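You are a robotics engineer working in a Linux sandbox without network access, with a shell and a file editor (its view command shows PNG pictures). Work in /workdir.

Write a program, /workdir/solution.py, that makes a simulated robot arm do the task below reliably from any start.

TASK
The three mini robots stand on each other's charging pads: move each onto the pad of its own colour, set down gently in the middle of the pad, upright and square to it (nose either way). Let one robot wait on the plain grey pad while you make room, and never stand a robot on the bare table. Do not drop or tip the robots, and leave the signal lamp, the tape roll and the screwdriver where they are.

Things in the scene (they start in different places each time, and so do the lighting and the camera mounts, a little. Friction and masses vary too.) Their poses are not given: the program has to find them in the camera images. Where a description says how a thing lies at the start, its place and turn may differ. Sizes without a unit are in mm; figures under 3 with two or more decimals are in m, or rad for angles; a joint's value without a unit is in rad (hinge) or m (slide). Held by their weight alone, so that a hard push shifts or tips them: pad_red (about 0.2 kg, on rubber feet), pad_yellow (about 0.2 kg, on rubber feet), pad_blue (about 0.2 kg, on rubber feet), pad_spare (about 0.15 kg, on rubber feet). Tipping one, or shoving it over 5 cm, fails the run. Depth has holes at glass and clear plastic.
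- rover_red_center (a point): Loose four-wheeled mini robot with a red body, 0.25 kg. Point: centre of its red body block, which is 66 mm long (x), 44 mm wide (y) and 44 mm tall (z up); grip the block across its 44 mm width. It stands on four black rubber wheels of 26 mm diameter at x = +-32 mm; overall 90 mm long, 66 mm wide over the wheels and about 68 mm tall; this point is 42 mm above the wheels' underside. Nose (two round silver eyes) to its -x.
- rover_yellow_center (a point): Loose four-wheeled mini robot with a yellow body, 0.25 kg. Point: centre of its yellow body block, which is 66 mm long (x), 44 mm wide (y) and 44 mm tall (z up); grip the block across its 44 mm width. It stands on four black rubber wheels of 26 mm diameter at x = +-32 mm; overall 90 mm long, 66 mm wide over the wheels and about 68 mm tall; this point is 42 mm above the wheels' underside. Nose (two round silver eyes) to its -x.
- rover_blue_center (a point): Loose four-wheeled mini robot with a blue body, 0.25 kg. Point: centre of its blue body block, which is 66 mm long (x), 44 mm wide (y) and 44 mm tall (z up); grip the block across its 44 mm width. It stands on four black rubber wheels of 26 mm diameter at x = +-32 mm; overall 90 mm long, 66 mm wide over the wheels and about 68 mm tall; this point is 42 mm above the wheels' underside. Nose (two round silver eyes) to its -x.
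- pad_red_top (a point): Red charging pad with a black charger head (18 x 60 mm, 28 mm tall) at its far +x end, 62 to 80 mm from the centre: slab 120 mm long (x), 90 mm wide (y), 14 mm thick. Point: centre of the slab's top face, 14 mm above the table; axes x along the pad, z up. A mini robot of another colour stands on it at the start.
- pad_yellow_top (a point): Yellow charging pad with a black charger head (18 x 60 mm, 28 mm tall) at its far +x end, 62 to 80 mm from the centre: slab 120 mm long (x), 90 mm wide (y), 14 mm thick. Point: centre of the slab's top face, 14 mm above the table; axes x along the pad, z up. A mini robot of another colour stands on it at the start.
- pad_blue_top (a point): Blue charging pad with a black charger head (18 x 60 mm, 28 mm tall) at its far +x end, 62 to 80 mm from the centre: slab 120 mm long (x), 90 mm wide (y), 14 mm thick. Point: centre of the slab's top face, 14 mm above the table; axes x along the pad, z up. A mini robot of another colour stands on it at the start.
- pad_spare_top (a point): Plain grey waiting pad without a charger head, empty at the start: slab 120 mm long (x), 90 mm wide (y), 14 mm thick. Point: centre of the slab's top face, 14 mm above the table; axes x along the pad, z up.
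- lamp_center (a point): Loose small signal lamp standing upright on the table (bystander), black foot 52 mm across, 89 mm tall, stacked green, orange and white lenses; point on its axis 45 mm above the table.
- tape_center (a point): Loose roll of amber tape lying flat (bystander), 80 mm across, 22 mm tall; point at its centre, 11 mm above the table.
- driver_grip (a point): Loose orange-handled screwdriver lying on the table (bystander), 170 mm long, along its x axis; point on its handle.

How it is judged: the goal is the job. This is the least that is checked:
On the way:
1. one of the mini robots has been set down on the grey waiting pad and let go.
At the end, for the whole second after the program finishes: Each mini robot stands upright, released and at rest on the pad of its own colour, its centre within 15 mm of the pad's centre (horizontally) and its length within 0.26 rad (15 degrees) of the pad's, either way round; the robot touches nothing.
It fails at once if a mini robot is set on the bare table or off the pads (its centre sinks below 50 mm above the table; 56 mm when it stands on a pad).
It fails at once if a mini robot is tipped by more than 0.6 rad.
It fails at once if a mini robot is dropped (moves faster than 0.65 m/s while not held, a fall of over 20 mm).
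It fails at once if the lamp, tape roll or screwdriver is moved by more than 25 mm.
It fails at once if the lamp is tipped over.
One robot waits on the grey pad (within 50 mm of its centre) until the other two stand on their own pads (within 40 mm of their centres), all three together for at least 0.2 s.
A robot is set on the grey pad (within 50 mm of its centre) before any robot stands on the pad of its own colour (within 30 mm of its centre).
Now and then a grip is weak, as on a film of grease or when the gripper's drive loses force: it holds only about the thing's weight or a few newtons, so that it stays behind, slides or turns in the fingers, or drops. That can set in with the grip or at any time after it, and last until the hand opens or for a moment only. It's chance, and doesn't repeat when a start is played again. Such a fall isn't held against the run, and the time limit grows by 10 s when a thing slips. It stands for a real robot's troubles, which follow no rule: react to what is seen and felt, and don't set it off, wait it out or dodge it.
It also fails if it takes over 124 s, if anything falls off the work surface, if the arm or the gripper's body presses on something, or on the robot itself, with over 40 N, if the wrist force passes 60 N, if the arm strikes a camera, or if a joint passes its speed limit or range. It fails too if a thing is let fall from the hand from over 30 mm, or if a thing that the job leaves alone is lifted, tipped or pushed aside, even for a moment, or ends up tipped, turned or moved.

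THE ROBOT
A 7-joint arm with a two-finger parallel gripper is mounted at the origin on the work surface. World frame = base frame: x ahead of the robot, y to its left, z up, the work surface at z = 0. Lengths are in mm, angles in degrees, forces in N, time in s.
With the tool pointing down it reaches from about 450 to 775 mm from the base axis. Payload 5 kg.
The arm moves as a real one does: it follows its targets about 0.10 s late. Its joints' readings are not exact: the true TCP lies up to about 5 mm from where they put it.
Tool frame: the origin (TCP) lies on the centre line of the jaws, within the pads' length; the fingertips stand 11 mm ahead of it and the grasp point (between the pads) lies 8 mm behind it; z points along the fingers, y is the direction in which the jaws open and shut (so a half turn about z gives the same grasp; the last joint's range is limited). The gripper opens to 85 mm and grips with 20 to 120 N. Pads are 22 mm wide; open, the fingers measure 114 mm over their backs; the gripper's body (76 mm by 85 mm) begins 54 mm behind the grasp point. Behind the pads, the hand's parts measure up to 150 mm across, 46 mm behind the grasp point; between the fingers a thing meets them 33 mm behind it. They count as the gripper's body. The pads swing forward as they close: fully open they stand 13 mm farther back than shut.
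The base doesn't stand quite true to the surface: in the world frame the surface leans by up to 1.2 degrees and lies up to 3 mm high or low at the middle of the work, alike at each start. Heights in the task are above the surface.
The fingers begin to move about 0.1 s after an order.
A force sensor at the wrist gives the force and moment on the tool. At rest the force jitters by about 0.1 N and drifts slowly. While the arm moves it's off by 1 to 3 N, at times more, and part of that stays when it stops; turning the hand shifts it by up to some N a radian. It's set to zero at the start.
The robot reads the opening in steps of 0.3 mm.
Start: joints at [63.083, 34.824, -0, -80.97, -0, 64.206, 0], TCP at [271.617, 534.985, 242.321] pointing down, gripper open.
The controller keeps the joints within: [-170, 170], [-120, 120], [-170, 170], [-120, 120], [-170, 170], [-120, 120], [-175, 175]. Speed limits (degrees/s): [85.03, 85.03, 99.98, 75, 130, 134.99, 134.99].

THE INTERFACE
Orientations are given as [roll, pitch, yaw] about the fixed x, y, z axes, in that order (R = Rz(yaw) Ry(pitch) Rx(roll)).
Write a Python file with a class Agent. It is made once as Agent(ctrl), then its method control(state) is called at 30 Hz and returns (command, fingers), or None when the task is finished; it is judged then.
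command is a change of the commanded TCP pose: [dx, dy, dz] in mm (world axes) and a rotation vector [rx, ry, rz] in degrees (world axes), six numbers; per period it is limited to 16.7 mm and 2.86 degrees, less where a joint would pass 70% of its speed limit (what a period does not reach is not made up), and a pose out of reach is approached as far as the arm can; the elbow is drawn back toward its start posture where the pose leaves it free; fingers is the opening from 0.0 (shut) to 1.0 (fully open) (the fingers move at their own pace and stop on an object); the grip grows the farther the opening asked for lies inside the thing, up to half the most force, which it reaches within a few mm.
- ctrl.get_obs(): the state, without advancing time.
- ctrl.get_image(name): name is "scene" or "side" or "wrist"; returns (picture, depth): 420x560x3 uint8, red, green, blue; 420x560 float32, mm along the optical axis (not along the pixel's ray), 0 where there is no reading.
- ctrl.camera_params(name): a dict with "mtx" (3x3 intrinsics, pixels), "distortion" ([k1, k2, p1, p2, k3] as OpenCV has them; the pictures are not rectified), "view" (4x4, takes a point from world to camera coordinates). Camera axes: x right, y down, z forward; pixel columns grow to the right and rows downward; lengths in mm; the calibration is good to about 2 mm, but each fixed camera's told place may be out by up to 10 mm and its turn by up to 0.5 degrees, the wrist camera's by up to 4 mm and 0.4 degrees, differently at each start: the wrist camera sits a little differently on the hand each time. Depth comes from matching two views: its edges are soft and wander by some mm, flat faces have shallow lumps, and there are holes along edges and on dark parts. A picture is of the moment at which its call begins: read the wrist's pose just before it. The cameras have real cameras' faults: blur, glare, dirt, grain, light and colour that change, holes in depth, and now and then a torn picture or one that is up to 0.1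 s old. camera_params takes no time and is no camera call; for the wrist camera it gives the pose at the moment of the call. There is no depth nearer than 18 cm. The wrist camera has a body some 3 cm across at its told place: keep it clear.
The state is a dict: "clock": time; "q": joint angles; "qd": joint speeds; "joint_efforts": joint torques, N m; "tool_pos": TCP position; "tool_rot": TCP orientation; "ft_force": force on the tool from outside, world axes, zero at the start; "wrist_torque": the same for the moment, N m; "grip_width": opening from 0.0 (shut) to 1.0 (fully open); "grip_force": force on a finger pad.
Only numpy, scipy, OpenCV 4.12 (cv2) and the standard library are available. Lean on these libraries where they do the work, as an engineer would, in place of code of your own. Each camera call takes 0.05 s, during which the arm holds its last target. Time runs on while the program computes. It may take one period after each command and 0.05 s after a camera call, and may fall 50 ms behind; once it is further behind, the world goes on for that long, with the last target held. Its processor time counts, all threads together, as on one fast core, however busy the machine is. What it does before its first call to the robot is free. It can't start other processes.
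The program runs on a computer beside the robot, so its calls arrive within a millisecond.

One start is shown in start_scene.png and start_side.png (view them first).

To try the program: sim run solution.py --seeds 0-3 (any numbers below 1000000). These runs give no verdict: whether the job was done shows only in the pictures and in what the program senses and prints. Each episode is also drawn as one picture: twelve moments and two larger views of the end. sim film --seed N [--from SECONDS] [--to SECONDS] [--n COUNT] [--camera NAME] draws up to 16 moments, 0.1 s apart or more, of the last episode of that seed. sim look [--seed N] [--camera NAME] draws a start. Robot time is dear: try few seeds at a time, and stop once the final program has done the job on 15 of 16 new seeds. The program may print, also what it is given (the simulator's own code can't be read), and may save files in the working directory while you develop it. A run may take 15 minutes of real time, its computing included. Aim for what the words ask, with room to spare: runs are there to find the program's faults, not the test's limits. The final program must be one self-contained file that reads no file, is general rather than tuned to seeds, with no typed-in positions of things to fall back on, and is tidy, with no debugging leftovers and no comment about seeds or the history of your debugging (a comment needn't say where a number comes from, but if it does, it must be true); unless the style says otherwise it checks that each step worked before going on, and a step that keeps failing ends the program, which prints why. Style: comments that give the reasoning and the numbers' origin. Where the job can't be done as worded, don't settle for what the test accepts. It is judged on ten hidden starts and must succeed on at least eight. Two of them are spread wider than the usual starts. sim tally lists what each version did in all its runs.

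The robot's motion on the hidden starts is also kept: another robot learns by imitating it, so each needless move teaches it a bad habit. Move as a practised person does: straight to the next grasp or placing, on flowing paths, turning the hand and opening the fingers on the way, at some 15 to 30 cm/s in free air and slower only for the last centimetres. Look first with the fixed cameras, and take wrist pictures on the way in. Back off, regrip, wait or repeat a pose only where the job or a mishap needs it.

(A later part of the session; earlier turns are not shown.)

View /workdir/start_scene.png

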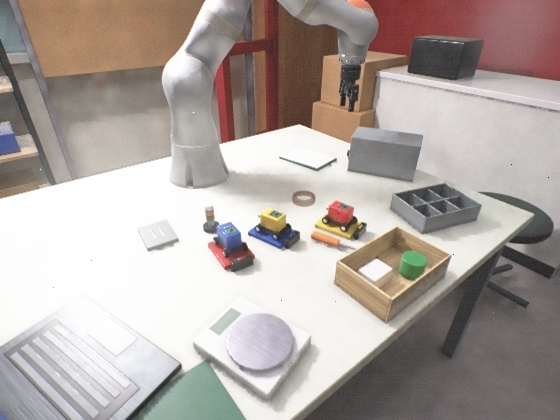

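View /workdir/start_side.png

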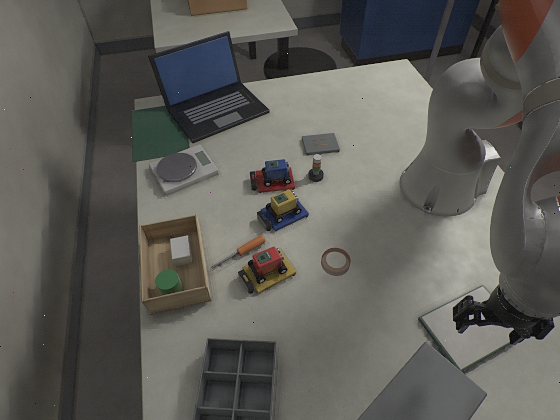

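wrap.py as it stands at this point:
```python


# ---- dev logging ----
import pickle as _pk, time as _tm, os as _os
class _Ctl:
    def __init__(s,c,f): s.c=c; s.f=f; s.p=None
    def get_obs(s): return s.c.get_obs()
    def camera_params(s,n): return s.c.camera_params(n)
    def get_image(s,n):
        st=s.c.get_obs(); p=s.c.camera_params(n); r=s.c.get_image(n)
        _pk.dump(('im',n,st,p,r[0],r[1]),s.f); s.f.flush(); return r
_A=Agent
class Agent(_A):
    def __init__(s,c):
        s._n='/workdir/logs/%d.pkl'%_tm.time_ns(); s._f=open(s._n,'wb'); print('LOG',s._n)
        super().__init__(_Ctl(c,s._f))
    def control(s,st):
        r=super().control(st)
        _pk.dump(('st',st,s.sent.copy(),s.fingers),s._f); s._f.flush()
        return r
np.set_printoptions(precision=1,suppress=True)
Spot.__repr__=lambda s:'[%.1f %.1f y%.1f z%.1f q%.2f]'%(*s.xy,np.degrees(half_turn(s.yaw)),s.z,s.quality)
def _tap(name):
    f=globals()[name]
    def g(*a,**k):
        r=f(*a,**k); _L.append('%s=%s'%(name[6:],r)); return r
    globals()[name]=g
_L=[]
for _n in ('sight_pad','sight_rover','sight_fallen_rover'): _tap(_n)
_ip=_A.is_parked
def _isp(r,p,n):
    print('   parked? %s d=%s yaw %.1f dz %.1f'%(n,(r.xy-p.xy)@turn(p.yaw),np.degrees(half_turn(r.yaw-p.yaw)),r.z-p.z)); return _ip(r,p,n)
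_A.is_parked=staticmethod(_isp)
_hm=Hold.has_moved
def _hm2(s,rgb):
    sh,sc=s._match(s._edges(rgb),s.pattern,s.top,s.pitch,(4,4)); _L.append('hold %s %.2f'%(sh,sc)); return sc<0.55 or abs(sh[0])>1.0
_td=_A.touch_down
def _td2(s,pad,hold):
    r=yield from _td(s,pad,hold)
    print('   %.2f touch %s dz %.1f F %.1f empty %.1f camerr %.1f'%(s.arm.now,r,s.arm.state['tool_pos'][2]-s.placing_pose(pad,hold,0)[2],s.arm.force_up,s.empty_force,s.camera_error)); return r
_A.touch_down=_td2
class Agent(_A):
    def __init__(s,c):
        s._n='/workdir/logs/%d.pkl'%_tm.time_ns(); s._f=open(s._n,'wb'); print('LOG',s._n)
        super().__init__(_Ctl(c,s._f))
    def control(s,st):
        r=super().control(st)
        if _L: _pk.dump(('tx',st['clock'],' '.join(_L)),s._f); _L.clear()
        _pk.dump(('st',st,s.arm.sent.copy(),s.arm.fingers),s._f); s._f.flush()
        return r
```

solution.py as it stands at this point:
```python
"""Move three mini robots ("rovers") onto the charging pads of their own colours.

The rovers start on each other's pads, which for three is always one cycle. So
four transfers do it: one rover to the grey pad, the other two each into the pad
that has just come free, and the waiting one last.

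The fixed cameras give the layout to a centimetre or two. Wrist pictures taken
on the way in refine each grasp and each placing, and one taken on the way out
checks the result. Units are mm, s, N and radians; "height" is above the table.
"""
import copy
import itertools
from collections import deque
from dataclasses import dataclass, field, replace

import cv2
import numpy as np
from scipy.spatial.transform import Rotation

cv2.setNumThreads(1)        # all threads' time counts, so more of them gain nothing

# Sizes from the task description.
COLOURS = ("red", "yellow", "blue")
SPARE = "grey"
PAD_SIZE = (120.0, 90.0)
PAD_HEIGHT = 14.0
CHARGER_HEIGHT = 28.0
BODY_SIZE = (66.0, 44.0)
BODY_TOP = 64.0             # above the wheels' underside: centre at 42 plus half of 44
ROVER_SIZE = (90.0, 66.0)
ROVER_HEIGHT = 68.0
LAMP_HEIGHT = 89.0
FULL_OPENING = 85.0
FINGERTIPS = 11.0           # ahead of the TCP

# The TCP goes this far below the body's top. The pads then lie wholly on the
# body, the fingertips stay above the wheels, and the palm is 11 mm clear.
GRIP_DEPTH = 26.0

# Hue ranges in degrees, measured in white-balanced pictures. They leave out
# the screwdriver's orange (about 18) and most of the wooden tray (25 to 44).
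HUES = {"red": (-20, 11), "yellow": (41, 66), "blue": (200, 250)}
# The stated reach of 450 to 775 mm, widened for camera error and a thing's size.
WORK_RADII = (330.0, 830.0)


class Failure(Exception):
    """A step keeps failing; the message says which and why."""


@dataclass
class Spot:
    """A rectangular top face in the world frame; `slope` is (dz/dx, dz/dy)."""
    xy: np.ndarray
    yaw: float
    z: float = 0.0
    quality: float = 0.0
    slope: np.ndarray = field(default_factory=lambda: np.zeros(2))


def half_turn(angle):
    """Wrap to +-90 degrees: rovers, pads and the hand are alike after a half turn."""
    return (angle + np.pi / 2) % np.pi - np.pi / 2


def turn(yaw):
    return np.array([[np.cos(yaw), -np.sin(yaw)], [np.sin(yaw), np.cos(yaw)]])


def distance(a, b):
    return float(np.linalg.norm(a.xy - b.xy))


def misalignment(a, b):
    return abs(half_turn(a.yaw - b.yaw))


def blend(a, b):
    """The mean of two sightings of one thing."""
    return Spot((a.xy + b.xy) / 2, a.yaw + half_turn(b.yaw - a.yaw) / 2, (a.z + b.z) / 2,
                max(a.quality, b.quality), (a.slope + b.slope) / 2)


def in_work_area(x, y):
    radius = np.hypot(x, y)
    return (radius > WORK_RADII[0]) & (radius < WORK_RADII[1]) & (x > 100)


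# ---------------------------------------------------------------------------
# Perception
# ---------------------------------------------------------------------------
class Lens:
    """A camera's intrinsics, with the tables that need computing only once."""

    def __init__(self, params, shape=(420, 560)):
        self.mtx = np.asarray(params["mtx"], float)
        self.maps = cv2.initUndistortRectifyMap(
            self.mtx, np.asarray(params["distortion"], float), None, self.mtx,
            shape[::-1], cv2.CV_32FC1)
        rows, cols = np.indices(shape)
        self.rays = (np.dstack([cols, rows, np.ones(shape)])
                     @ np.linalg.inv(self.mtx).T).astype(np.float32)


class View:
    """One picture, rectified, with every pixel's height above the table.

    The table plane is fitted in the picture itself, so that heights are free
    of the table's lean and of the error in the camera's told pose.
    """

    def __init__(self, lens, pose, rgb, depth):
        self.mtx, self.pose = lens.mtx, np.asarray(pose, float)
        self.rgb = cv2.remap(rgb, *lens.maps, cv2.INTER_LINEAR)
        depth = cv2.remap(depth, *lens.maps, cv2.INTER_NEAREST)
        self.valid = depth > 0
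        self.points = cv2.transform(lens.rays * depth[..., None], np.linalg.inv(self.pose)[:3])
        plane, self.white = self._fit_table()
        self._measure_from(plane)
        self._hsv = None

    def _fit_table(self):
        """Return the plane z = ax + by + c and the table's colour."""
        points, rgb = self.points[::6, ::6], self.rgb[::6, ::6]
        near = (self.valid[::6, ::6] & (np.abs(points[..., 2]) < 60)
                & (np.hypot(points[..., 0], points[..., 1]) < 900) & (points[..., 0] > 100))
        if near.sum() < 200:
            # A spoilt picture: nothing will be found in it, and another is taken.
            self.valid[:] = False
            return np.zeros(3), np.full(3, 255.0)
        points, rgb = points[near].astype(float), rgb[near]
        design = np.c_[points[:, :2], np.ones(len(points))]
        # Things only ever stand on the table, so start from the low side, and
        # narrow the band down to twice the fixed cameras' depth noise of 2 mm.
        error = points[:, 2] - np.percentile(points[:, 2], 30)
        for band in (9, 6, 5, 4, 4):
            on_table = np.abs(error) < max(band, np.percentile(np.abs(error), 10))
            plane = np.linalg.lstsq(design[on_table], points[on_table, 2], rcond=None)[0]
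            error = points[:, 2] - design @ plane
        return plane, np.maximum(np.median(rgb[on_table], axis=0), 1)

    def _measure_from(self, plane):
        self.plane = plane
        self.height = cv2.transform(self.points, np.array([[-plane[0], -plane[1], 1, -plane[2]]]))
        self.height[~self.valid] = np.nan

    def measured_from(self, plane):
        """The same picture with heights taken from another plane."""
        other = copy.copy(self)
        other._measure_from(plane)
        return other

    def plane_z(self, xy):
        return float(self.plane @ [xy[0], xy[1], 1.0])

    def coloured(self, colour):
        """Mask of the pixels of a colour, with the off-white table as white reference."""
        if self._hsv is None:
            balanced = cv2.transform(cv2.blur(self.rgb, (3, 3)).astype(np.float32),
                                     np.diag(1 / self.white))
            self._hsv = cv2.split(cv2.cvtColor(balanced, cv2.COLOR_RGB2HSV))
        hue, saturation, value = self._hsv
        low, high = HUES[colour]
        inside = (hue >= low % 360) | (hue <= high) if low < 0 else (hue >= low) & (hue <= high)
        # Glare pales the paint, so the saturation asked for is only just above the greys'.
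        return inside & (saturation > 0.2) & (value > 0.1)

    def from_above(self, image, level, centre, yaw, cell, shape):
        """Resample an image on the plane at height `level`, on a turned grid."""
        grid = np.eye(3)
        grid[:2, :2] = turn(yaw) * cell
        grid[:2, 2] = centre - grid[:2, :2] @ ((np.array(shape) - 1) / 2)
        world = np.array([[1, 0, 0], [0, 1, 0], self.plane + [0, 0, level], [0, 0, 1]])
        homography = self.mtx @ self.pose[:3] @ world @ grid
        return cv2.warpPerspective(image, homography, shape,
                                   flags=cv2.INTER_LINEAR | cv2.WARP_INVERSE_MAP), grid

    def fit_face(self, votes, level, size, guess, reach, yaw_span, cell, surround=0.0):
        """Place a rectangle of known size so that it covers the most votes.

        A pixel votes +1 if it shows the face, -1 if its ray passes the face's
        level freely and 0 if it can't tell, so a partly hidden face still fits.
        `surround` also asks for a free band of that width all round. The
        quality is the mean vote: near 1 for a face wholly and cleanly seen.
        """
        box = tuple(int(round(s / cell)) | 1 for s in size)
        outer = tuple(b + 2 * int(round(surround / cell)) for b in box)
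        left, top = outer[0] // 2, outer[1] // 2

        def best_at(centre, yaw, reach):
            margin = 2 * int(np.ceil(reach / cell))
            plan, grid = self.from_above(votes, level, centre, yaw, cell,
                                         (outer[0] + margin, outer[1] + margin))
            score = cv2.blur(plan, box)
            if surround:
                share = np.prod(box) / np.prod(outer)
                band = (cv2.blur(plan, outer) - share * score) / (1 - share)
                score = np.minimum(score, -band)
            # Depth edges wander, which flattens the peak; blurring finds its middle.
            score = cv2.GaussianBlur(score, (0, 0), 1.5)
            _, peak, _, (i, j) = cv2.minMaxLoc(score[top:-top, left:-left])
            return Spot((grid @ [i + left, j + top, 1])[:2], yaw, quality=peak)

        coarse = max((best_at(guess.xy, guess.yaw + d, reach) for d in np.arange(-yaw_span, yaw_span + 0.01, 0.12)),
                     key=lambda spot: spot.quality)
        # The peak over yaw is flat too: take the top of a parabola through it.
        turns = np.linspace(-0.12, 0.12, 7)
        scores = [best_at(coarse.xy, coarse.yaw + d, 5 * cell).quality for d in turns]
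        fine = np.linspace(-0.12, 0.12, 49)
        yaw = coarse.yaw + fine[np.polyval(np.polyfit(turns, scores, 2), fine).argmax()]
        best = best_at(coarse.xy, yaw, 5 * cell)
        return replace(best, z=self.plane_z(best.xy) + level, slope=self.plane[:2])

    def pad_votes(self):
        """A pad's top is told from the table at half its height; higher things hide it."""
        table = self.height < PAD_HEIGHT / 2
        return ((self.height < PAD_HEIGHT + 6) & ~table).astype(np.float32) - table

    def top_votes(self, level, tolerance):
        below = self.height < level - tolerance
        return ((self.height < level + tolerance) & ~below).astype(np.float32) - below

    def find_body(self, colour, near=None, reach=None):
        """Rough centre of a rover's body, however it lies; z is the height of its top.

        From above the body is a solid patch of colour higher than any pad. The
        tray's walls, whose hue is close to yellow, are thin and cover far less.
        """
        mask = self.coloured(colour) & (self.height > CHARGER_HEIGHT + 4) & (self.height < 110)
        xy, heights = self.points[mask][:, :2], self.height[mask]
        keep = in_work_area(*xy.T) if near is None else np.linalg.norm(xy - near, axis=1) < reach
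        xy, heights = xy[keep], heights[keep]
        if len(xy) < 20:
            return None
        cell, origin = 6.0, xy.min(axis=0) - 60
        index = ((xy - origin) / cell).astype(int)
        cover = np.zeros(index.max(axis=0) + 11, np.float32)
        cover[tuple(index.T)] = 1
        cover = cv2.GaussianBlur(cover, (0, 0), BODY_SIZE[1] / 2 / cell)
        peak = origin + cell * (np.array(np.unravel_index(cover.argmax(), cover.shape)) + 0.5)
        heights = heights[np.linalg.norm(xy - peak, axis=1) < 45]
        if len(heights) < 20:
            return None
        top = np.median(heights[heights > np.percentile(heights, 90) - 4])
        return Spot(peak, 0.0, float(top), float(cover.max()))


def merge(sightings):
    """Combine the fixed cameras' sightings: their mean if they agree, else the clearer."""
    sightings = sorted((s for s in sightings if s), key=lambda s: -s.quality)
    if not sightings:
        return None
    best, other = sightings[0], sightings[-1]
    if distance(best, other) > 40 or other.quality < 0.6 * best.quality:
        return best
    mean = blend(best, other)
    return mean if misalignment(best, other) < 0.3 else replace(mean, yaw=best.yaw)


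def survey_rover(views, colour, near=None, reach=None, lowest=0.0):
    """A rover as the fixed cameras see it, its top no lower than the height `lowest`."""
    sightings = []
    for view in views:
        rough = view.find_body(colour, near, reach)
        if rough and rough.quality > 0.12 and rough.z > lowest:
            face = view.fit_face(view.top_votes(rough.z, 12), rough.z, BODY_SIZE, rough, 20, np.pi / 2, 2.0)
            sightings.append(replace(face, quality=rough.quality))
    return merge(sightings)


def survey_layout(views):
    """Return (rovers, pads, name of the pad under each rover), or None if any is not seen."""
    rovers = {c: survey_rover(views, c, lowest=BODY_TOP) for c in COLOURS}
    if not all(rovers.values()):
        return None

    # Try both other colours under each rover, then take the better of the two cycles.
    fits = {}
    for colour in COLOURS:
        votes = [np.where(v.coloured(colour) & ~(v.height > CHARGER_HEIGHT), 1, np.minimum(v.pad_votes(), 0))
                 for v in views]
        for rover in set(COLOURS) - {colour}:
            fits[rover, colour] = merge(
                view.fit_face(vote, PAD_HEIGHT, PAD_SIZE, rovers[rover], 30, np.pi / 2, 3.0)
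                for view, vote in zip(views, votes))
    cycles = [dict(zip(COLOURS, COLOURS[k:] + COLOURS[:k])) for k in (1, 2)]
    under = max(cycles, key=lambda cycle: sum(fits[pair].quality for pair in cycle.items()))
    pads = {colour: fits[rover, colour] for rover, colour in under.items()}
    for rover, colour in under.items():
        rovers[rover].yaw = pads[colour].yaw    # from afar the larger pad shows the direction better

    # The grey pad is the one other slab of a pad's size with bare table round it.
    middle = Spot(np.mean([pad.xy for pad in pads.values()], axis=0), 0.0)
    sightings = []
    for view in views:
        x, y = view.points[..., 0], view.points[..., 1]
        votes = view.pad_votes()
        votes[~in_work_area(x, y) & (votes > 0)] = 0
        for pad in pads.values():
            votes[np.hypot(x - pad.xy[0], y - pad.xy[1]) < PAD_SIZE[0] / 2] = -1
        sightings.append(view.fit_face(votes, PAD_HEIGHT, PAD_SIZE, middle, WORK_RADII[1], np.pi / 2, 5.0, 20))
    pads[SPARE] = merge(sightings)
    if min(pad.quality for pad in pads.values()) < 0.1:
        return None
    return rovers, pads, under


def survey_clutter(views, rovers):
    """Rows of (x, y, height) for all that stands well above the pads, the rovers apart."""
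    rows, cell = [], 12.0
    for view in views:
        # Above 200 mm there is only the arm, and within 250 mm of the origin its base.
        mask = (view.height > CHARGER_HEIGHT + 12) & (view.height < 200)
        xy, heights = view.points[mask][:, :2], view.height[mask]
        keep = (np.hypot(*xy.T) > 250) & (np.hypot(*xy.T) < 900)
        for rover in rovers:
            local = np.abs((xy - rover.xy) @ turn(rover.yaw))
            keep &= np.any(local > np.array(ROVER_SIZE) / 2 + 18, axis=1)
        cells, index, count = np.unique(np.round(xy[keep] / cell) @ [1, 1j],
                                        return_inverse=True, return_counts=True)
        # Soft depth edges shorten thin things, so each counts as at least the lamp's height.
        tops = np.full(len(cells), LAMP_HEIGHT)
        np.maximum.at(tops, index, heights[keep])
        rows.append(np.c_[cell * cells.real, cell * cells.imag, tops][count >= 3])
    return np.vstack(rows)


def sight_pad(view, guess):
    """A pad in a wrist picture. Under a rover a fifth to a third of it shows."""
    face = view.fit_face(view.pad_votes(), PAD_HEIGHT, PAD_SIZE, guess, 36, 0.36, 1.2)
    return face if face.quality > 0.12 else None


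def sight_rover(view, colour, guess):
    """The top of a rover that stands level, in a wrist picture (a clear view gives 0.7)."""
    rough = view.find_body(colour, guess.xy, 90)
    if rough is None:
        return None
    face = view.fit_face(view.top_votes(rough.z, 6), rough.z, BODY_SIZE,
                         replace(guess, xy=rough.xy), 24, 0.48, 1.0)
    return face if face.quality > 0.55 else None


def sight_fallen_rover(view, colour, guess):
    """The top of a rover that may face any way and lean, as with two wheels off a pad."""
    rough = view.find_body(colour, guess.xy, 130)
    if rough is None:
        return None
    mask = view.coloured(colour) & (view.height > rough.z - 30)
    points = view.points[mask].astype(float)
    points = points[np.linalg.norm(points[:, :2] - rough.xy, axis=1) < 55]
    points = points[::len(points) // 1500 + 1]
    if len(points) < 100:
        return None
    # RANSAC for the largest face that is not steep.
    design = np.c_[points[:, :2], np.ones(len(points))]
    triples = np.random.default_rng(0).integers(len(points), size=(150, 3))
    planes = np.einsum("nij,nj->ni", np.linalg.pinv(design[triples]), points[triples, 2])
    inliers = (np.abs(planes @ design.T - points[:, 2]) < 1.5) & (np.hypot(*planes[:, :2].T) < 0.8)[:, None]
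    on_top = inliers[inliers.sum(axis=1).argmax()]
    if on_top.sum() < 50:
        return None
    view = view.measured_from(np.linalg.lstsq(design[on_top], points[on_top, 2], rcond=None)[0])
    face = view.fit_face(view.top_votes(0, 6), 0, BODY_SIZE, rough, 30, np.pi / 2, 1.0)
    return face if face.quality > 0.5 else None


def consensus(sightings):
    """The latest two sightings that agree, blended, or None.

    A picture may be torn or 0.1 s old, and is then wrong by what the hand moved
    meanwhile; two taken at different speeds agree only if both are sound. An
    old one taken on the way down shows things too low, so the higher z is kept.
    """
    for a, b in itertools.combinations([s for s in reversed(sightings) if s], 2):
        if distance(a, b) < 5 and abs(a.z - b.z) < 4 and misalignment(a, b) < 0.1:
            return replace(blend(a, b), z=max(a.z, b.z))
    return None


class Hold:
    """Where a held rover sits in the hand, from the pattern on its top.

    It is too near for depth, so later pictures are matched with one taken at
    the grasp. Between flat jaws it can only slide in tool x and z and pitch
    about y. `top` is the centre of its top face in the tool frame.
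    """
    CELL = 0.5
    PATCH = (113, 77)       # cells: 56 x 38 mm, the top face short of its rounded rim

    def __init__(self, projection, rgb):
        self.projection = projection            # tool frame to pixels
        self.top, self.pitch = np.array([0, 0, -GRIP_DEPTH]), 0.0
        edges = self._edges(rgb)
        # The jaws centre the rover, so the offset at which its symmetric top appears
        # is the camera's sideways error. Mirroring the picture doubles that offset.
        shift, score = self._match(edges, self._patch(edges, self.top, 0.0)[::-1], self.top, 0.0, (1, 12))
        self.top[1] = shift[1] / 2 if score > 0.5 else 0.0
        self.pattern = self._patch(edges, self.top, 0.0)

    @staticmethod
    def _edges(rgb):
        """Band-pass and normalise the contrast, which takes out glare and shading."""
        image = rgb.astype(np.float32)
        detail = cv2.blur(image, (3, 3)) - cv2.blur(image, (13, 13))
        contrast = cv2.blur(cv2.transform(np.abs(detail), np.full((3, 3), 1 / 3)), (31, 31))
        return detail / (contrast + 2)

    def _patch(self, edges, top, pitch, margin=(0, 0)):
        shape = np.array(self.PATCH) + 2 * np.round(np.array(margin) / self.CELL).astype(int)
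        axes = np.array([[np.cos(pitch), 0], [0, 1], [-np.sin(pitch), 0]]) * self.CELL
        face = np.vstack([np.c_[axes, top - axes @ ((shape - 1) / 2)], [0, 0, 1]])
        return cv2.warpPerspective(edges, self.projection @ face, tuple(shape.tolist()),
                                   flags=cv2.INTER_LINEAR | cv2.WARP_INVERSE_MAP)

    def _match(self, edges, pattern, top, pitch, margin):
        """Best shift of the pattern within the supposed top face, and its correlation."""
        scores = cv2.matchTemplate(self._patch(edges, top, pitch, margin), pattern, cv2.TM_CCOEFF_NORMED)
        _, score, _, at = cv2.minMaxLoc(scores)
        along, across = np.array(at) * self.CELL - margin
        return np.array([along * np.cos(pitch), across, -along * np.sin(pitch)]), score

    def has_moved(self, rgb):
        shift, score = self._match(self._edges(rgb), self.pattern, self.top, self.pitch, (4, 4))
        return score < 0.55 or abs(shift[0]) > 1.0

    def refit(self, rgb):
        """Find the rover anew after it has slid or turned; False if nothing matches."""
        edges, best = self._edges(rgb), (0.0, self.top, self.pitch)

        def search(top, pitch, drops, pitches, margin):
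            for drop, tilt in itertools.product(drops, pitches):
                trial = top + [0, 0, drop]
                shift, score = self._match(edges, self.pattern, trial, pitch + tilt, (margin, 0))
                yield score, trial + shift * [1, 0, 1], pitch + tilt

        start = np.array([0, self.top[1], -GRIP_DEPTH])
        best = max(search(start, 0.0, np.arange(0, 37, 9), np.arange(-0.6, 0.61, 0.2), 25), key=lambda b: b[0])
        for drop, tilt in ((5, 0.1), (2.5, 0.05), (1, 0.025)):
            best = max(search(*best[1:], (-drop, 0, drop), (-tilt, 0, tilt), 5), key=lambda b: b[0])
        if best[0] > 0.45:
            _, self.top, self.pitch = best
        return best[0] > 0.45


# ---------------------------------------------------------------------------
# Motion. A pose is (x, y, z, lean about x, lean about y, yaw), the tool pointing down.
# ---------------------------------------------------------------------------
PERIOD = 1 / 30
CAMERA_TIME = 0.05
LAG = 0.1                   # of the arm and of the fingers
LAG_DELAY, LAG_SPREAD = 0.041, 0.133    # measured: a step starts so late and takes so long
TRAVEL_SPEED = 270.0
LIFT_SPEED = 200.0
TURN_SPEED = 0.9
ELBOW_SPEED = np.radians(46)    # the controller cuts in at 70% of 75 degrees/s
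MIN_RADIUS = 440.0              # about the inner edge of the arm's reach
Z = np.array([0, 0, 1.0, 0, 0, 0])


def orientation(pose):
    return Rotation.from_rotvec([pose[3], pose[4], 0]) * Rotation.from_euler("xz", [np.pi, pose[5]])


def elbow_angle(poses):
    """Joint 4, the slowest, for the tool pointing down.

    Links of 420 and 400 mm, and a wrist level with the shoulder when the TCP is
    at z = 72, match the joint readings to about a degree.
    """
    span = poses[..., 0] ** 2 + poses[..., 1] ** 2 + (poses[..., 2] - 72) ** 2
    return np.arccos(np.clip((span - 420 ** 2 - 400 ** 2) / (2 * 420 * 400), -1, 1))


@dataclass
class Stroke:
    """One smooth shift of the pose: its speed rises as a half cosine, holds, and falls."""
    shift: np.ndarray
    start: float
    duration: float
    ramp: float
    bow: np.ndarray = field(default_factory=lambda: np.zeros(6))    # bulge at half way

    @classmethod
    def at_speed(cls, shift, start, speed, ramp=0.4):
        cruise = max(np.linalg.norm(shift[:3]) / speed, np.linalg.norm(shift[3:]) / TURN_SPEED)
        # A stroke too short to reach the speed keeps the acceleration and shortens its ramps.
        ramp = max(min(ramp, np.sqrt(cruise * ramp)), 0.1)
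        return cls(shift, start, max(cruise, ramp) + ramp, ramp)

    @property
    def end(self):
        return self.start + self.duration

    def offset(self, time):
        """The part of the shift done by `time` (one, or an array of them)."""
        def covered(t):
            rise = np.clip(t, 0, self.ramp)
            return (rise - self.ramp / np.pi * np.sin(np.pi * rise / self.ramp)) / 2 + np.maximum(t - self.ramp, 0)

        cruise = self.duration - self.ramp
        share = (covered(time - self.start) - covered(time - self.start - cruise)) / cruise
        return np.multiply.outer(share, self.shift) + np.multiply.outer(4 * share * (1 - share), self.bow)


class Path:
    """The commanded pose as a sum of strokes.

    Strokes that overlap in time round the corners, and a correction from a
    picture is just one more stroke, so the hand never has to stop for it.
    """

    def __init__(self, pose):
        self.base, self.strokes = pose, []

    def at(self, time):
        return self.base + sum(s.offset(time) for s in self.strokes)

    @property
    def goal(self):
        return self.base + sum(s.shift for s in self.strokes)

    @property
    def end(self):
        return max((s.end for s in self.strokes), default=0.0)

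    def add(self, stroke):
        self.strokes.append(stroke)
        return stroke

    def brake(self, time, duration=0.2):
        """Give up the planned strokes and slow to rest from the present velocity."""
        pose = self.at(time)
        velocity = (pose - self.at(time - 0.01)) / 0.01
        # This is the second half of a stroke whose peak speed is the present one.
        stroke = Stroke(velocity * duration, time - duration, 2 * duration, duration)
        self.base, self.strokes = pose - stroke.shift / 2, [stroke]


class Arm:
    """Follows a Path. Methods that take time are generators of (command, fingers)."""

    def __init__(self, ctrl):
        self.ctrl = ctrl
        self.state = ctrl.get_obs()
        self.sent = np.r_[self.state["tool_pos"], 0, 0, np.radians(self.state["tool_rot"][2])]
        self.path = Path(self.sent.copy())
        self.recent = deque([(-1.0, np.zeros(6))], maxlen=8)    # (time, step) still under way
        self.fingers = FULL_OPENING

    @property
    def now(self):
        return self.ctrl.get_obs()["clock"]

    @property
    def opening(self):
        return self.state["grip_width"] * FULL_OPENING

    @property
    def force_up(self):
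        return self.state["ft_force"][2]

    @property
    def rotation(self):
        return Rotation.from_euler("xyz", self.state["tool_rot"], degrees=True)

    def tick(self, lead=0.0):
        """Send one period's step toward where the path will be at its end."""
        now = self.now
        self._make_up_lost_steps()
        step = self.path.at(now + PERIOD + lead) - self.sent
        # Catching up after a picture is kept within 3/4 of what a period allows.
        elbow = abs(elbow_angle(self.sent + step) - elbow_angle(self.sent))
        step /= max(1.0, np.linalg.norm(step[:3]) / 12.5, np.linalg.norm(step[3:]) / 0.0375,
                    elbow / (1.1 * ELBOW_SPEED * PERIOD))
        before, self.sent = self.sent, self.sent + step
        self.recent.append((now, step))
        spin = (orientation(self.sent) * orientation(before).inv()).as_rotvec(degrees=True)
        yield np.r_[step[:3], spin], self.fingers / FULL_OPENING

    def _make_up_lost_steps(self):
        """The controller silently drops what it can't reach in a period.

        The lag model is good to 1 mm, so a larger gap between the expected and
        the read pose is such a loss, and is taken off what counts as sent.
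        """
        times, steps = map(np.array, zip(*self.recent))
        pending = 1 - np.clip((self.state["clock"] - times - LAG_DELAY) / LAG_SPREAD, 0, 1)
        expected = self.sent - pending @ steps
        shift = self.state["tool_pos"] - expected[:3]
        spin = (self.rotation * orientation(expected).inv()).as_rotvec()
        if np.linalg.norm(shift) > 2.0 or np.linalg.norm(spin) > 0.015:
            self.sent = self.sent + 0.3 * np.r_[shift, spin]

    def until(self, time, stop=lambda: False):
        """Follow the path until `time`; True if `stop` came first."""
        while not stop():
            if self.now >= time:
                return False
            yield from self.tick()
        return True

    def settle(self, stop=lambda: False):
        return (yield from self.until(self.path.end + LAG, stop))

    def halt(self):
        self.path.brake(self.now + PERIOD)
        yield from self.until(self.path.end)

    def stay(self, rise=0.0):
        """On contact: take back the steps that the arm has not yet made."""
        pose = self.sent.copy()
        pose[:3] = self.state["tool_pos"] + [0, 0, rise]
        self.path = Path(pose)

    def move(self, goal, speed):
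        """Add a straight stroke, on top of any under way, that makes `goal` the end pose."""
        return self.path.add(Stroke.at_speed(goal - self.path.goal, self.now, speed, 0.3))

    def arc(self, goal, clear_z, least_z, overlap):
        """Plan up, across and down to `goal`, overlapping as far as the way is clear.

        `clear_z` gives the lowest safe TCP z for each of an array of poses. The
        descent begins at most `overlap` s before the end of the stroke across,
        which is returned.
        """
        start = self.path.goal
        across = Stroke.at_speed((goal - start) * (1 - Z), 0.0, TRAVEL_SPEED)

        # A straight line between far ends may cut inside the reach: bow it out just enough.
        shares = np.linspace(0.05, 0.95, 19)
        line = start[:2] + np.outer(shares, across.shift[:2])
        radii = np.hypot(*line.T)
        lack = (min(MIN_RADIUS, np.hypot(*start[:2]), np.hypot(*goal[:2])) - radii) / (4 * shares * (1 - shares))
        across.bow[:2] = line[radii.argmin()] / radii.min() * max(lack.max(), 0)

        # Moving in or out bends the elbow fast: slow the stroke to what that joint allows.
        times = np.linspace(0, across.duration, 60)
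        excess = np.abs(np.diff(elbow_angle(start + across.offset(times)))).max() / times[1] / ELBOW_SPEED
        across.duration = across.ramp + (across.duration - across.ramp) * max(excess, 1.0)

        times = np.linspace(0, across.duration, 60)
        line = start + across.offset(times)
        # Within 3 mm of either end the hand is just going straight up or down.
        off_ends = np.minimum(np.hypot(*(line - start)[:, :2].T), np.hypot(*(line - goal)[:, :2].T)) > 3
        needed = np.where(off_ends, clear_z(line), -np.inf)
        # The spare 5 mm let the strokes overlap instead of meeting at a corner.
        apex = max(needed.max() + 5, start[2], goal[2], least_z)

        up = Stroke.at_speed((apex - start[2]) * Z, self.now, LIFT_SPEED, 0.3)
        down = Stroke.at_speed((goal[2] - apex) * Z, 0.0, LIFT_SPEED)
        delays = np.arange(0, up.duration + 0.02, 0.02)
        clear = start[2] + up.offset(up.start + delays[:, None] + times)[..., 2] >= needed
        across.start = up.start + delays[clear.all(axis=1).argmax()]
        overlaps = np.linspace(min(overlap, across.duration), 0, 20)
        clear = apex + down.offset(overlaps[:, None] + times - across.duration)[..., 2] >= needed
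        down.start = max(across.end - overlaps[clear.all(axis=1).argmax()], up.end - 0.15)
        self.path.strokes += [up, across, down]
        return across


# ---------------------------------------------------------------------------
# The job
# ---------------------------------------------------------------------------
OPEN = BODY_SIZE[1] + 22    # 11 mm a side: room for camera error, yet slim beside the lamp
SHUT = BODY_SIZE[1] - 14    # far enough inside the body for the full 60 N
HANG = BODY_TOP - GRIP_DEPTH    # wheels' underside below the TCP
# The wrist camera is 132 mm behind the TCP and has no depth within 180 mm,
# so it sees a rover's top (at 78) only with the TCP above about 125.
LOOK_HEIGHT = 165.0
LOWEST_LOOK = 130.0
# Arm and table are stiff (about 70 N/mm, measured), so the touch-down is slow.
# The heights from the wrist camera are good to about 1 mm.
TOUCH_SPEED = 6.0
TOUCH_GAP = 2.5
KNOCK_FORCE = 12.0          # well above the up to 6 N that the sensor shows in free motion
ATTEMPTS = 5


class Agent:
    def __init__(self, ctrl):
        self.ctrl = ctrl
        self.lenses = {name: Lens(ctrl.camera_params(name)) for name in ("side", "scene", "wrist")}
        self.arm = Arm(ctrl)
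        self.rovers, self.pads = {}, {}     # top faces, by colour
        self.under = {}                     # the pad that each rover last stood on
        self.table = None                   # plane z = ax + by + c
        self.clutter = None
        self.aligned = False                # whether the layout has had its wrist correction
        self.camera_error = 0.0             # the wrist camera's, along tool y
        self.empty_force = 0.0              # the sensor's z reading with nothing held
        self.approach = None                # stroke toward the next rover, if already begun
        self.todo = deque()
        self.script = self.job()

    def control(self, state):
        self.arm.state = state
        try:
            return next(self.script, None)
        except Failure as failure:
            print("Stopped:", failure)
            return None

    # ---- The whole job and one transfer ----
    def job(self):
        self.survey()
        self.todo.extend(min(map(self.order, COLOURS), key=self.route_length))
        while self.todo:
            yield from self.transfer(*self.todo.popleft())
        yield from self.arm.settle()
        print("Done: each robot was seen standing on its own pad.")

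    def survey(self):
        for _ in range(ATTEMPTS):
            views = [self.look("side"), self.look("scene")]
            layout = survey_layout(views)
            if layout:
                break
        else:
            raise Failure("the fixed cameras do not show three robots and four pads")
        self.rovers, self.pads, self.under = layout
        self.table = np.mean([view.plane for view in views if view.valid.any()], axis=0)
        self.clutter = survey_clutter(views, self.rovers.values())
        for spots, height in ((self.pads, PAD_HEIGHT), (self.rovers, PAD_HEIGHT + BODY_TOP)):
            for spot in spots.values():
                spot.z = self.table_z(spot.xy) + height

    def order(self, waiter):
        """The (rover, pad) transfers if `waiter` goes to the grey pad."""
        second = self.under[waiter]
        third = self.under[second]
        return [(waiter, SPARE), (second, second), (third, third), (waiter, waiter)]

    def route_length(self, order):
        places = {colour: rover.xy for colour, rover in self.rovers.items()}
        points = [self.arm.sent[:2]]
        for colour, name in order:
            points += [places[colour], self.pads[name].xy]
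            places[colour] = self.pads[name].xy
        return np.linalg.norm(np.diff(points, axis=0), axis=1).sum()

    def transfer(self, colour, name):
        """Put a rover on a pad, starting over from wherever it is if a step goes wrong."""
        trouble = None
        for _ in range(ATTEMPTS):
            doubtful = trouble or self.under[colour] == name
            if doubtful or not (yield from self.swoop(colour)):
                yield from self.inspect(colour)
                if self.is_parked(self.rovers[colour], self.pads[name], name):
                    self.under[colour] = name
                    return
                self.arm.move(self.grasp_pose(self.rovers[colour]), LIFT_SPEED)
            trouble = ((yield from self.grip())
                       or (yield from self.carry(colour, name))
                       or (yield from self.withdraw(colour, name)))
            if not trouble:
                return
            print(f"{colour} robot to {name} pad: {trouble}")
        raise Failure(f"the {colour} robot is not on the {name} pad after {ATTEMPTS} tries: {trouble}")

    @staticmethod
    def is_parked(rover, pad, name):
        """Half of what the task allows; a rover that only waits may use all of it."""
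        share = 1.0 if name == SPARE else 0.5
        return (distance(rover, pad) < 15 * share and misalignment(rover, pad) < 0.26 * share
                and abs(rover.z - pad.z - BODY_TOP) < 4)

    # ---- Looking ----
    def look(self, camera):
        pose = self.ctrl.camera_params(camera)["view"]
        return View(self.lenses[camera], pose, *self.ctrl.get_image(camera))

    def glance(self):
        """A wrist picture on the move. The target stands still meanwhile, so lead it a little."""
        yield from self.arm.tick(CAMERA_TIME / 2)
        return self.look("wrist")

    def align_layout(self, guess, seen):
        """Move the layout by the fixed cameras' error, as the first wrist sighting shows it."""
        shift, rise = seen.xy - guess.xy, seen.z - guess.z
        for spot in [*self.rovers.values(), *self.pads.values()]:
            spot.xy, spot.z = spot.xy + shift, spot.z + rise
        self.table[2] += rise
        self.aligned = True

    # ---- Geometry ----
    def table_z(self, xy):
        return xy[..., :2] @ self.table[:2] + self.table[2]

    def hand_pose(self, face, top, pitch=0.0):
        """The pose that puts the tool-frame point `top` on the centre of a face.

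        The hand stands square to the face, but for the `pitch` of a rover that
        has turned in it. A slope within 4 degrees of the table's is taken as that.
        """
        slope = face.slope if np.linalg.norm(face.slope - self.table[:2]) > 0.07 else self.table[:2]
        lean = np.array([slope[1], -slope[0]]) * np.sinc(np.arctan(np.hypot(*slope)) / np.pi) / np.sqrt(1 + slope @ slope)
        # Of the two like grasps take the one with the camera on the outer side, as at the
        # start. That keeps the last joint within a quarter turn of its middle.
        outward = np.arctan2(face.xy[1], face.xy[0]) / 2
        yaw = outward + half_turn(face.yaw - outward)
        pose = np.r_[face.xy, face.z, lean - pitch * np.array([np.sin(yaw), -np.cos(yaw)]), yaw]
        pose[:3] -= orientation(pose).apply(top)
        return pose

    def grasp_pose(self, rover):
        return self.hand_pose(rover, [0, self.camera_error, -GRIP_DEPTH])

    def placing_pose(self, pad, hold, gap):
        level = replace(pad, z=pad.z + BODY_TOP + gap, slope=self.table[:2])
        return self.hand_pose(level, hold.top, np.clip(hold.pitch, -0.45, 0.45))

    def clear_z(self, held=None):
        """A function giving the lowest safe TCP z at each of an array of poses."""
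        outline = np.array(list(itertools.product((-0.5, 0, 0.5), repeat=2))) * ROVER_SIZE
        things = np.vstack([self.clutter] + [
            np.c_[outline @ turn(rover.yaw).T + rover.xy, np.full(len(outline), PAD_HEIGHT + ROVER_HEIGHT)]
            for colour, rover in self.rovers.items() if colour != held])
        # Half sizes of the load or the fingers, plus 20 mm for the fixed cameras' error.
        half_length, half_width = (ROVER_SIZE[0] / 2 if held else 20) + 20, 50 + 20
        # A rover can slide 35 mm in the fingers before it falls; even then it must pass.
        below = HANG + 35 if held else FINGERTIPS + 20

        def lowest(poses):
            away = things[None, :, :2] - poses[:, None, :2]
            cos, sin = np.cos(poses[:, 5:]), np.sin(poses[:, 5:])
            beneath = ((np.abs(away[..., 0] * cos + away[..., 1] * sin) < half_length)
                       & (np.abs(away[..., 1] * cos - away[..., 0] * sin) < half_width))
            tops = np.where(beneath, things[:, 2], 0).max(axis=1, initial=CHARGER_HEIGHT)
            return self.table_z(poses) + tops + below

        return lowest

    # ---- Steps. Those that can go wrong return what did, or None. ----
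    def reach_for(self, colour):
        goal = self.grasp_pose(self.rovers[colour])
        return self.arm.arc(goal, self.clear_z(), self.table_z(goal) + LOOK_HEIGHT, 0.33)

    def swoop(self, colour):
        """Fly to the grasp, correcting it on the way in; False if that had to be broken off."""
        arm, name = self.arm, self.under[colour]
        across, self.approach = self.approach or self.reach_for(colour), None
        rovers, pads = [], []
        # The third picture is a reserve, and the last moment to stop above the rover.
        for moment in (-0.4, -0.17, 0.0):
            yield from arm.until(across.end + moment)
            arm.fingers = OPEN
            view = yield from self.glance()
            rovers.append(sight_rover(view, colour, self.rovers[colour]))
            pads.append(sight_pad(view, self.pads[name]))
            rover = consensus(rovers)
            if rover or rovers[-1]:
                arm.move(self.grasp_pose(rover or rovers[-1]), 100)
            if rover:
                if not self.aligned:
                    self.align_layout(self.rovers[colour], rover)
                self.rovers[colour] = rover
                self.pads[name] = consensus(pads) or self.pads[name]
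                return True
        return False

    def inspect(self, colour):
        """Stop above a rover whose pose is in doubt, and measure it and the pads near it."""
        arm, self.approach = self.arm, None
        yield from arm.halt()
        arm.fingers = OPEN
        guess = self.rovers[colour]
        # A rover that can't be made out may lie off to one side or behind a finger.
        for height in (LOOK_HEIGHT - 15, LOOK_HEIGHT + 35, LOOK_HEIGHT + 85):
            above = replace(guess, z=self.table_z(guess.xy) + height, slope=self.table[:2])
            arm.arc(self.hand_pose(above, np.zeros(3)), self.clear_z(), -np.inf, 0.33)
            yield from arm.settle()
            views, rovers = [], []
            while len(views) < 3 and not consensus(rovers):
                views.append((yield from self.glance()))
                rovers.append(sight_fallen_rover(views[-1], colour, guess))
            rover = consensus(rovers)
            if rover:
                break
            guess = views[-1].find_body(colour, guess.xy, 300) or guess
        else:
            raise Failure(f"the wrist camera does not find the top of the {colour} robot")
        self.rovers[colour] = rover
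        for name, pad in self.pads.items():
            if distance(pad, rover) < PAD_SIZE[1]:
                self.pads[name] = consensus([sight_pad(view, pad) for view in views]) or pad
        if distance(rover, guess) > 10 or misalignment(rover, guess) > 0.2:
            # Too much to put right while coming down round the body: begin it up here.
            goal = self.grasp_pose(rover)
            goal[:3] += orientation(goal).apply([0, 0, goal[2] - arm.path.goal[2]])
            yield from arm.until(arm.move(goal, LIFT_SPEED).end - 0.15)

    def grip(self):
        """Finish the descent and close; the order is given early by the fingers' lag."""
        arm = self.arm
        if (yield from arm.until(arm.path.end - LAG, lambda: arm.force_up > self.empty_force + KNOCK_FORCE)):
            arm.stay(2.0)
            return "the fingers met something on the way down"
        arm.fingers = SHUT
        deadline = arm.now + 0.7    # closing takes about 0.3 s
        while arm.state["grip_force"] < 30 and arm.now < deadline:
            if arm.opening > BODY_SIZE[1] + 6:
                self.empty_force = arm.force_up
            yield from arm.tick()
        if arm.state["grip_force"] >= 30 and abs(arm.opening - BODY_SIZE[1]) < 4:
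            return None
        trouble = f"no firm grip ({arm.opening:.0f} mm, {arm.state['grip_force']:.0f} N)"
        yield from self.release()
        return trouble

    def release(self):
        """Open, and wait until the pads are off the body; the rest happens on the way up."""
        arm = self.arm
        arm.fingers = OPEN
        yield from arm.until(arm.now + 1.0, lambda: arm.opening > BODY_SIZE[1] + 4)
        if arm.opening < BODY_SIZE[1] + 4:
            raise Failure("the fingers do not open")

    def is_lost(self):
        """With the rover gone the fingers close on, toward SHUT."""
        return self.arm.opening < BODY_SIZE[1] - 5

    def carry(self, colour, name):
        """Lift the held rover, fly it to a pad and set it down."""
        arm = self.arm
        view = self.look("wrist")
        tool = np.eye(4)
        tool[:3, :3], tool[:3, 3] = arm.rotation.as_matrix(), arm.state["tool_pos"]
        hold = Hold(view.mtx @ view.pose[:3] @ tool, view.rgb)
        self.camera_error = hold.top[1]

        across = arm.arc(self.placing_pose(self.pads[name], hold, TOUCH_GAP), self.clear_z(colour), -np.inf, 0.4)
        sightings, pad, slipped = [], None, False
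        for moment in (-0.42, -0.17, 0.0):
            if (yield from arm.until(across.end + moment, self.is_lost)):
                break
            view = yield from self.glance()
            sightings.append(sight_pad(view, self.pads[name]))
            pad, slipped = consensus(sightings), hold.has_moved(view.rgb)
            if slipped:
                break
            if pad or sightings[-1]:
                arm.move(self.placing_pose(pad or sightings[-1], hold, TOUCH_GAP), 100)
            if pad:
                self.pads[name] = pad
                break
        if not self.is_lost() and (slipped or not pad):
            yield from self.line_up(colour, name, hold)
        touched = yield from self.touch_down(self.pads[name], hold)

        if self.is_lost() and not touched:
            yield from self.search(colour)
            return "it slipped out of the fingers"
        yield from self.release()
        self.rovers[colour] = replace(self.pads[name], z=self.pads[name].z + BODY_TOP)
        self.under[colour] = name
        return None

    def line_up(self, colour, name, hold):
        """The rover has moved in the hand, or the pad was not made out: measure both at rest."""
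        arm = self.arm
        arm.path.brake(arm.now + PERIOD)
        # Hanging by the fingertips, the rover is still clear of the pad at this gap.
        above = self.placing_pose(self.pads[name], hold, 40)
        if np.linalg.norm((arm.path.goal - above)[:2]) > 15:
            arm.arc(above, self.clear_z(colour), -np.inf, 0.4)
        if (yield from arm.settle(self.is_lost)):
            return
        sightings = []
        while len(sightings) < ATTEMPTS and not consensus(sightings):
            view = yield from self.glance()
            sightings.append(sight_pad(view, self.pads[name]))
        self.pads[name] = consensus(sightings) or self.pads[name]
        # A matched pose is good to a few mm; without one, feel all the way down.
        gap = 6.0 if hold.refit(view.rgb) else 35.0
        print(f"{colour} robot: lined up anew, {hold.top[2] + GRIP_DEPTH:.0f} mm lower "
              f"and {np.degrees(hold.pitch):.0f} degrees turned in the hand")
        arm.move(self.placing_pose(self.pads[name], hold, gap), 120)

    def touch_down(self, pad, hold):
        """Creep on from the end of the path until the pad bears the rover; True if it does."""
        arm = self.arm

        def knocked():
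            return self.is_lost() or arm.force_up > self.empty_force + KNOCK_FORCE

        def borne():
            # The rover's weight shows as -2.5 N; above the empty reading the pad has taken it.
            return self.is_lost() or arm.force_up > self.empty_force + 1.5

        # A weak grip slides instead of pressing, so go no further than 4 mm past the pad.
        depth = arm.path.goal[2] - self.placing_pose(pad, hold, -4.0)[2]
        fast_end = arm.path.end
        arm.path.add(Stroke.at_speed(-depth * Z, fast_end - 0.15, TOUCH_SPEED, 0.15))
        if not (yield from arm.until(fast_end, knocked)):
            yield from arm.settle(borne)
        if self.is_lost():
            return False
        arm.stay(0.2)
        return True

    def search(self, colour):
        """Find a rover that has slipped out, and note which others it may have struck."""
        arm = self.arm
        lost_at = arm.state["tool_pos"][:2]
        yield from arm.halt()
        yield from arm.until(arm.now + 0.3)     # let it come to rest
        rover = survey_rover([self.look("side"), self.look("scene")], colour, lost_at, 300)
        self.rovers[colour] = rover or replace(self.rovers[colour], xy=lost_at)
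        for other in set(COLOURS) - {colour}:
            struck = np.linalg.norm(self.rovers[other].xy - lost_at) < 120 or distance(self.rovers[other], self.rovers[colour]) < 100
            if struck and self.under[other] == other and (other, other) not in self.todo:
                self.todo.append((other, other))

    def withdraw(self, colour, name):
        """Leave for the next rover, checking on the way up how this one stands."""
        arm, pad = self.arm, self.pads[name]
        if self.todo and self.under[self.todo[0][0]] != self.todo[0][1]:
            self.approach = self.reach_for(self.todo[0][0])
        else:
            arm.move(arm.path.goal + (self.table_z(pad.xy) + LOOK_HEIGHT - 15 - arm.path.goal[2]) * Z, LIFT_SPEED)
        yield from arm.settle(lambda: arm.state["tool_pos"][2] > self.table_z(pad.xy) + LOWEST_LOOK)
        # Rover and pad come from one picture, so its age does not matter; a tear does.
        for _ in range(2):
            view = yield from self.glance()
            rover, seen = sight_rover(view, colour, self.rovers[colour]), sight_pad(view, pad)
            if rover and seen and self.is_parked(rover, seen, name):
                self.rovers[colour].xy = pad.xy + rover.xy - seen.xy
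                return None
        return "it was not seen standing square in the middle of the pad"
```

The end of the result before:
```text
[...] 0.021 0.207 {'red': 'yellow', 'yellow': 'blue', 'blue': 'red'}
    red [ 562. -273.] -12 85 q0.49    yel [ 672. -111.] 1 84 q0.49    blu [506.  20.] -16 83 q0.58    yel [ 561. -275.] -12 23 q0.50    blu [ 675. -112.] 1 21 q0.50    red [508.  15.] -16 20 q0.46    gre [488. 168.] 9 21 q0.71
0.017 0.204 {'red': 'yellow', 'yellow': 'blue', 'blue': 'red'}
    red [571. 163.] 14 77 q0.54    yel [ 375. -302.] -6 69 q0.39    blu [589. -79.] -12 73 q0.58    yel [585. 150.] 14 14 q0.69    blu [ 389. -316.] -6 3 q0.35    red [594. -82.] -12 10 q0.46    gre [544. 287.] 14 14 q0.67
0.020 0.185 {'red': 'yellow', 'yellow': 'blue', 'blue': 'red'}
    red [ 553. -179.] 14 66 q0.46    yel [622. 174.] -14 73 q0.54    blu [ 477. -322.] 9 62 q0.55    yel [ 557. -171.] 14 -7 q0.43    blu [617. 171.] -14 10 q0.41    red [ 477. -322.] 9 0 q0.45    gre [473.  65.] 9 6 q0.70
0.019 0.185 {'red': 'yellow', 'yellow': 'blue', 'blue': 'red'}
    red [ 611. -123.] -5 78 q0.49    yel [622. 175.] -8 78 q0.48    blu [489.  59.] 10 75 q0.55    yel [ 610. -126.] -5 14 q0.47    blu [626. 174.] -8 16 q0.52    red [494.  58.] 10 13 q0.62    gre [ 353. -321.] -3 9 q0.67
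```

```bash
cd /workdir; python3 - <<'E'
s=open('solution.py').read()
a=s.index("        lean = np.array([slope[1], -slope[0]]) * np.sinc"); b=s.index("        pose = np.r_[face.xy, face.z, lean")
s=s[:a]+'''        steepness = max(np.hypot(*slope), 1e-9)
        lean = np.array([slope[1], -slope[0]]) * np.arctan(steepness) / steepness
        # Of the two like grasps take the nearer, unless it turns the hand more than
        # 110 degrees from facing ahead: that keeps the last joint well within its range.
        yaw = self.arm.path.goal[5] + half_turn(face.yaw - self.arm.path.goal[5])
        if abs(yaw) > np.radians(110):
            yaw = half_turn(yaw)
'''+s[b:]
s=s.replace("score < 0.55 or","score < 0.5 or").replace("edges, best = self._edges(rgb), (0.0, self.top, self.pitch)","edges = self._edges(rgb)")
open('solution.py','w').write(s)
w=open('wrap.py').read().replace("sc<0.55 or abs(sh[0])>1.0","_hm(s,rgb)\nHold.has_moved=_hm2")
open('wrap.py','w').write(w)
E
rm -rf old; mv logs old; mkdir logs; cat solution.py wrap.py > dev.py; sim run dev.py --seeds 2-5
```

```text
seed 2: ran (24.73 s, 0.13 s of it while the program computed)
  peaks (forces smoothed over 0.04 s; joint_speed as a share of its limit): {'wrist_N': 10.07, 'joint_speed': 0.66}
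  printed:
    LOG /workdir/logs/1799224494834466794.pkl
       7.15 touch True dz 0.4 F 2.9 empty 0.2 camerr -0.2
       parked? grey d=[2.  0.1] yaw 0.3 dz 64.5
       12.45 touch True dz 0.8 F 3.7 empty 0.0 camerr 0.0
       parked? blue d=[-0.5 -0.5] yaw -0.3 dz 64.5
       17.38 touch True dz 0.5 F 4.6 empty 0.1 camerr -0.2
       parked? red d=[ 0.7 -0. ] yaw -1.1 dz 64.7
       22.38 touch True dz 1.1 F 2.5 empty 0.1 camerr 0.0
       parked? yellow d=[-0.8 -0.4] yaw -1.1 dz 64.5
    Done: each robot was seen standing on its own pad.
seed 3: ran (29.08 s, 0.17 s of it while the program computed)
  peaks (forces smoothed over 0.04 s; joint_speed as a share of its limit): {'wrist_N': 12.49, 'joint_speed': 0.46}
  printed:
    LOG /workdir/logs/1799224494946269170.pkl
       7.08 touch True dz 0.2 F 7.0 empty -0.1 camerr -0.5
       parked? grey d=[1.3 0.8] yaw -0.9 dz 63.9
       10.15 touch False dz 34.1 F -0.7 empty -0.1 camerr -0.2
    blue robot to blue pad: it slipped out of the fingers
       parked? blue d=[  -2.6 -394.7] yaw 4.5 dz 59.5
       15.93 touch True dz 0.1 F 3.4 empty -0.2 camerr -0.2
       parked? blue d=[ 0.2 -0.5] yaw 0.0 dz 63.9
       21.17 touch True dz 0.2 F 9.3 empty -0.3 camerr -0.5
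       parked? red d=[-0.3  0.4] yaw -0.9 dz 64.0
       26.70 touch True dz -0.0 F 2.9 empty -0.3 camerr 0.0
       parked? yellow d=[-2.4 -0.1] yaw -0.3 dz 63.9
    Done: each robot was seen standing on its own pad.
seed 4: ran (25.02 s, 0.27 s of it while the program computed)
  peaks (forces smoothed over 0.04 s; joint_speed as a share of its limit): {'wrist_N': 15.66, 'joint_speed': 0.47}
  printed:
    LOG /workdir/logs/1799224494883082506.pkl
       6.18 touch True dz 0.4 F 2.3 empty -0.1 camerr -0.8
       parked? grey d=[0.9 0.2] yaw 0.3 dz 64.0
    blue robot: lined up anew, 4 mm lower and -6 degrees turned in the hand
       12.72 touch True dz 4.1 F 4.1 empty -0.0 camerr -0.5
       parked? blue d=[4.5 1. ] yaw 0.0 dz 64.1
       17.77 touch True dz 0.2 F 2.6 empty 0.1 camerr -0.8
       parked? red d=[0.7 0.8] yaw 0.0 dz 64.0
       22.63 touch True dz -0.2 F 11.8 empty -0.2 camerr -0.2
       parked? yellow d=[ 0. -1.] yaw -0.9 dz 63.8
    Done: each robot was seen standing on its own pad.
seed 5: ran (27.62 s, 0.18 s of it while the program computed)
  peaks (forces smoothed over 0.04 s; joint_speed as a share of its limit): {'wrist_N': 15.27, 'joint_speed': 0.6}
  printed:
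    LOG /workdir/logs/1799224494980313981.pkl
       5.55 touch True dz 0.8 F 10.6 empty -0.0 camerr 0.2
       parked? grey d=[ 0.9 -0.1] yaw -0.9 dz 64.3
       8.65 touch False dz 51.0 F 1.5 empty -0.1 camerr 0.2
    red robot to red pad: it slipped out of the fingers
       parked? red d=[  19.1 -230.4] yaw -1.2 dz 61.3
       13.67 touch True dz 0.6 F 2.4 empty -0.0 camerr 0.2
       parked? red d=[-0.1 -1.3] yaw -0.3 dz 64.2
       19.43 touch True dz 0.7 F 6.7 empty -0.0 camerr -0.5
       parked? yellow d=[-1.9 -1.6] yaw 0.6 dz 64.0
       25.23 touch True dz 0.2 F 4.9 empty -0.0 camerr 0.2
       parked? blue d=[ 1.  -0.3] yaw -2.3 dz 64.3
    Done: each robot was seen standing on its own pad.
seed 2 drawn, picture: /workdir/pics/film_20_2.png
seed 3 drawn, picture: /workdir/pics/film_20_3.png
seed 4 drawn, picture: /workdir/pics/film_20_4.png
seed 5 drawn, picture: /workdir/pics/film_20_5.png
4 run
```

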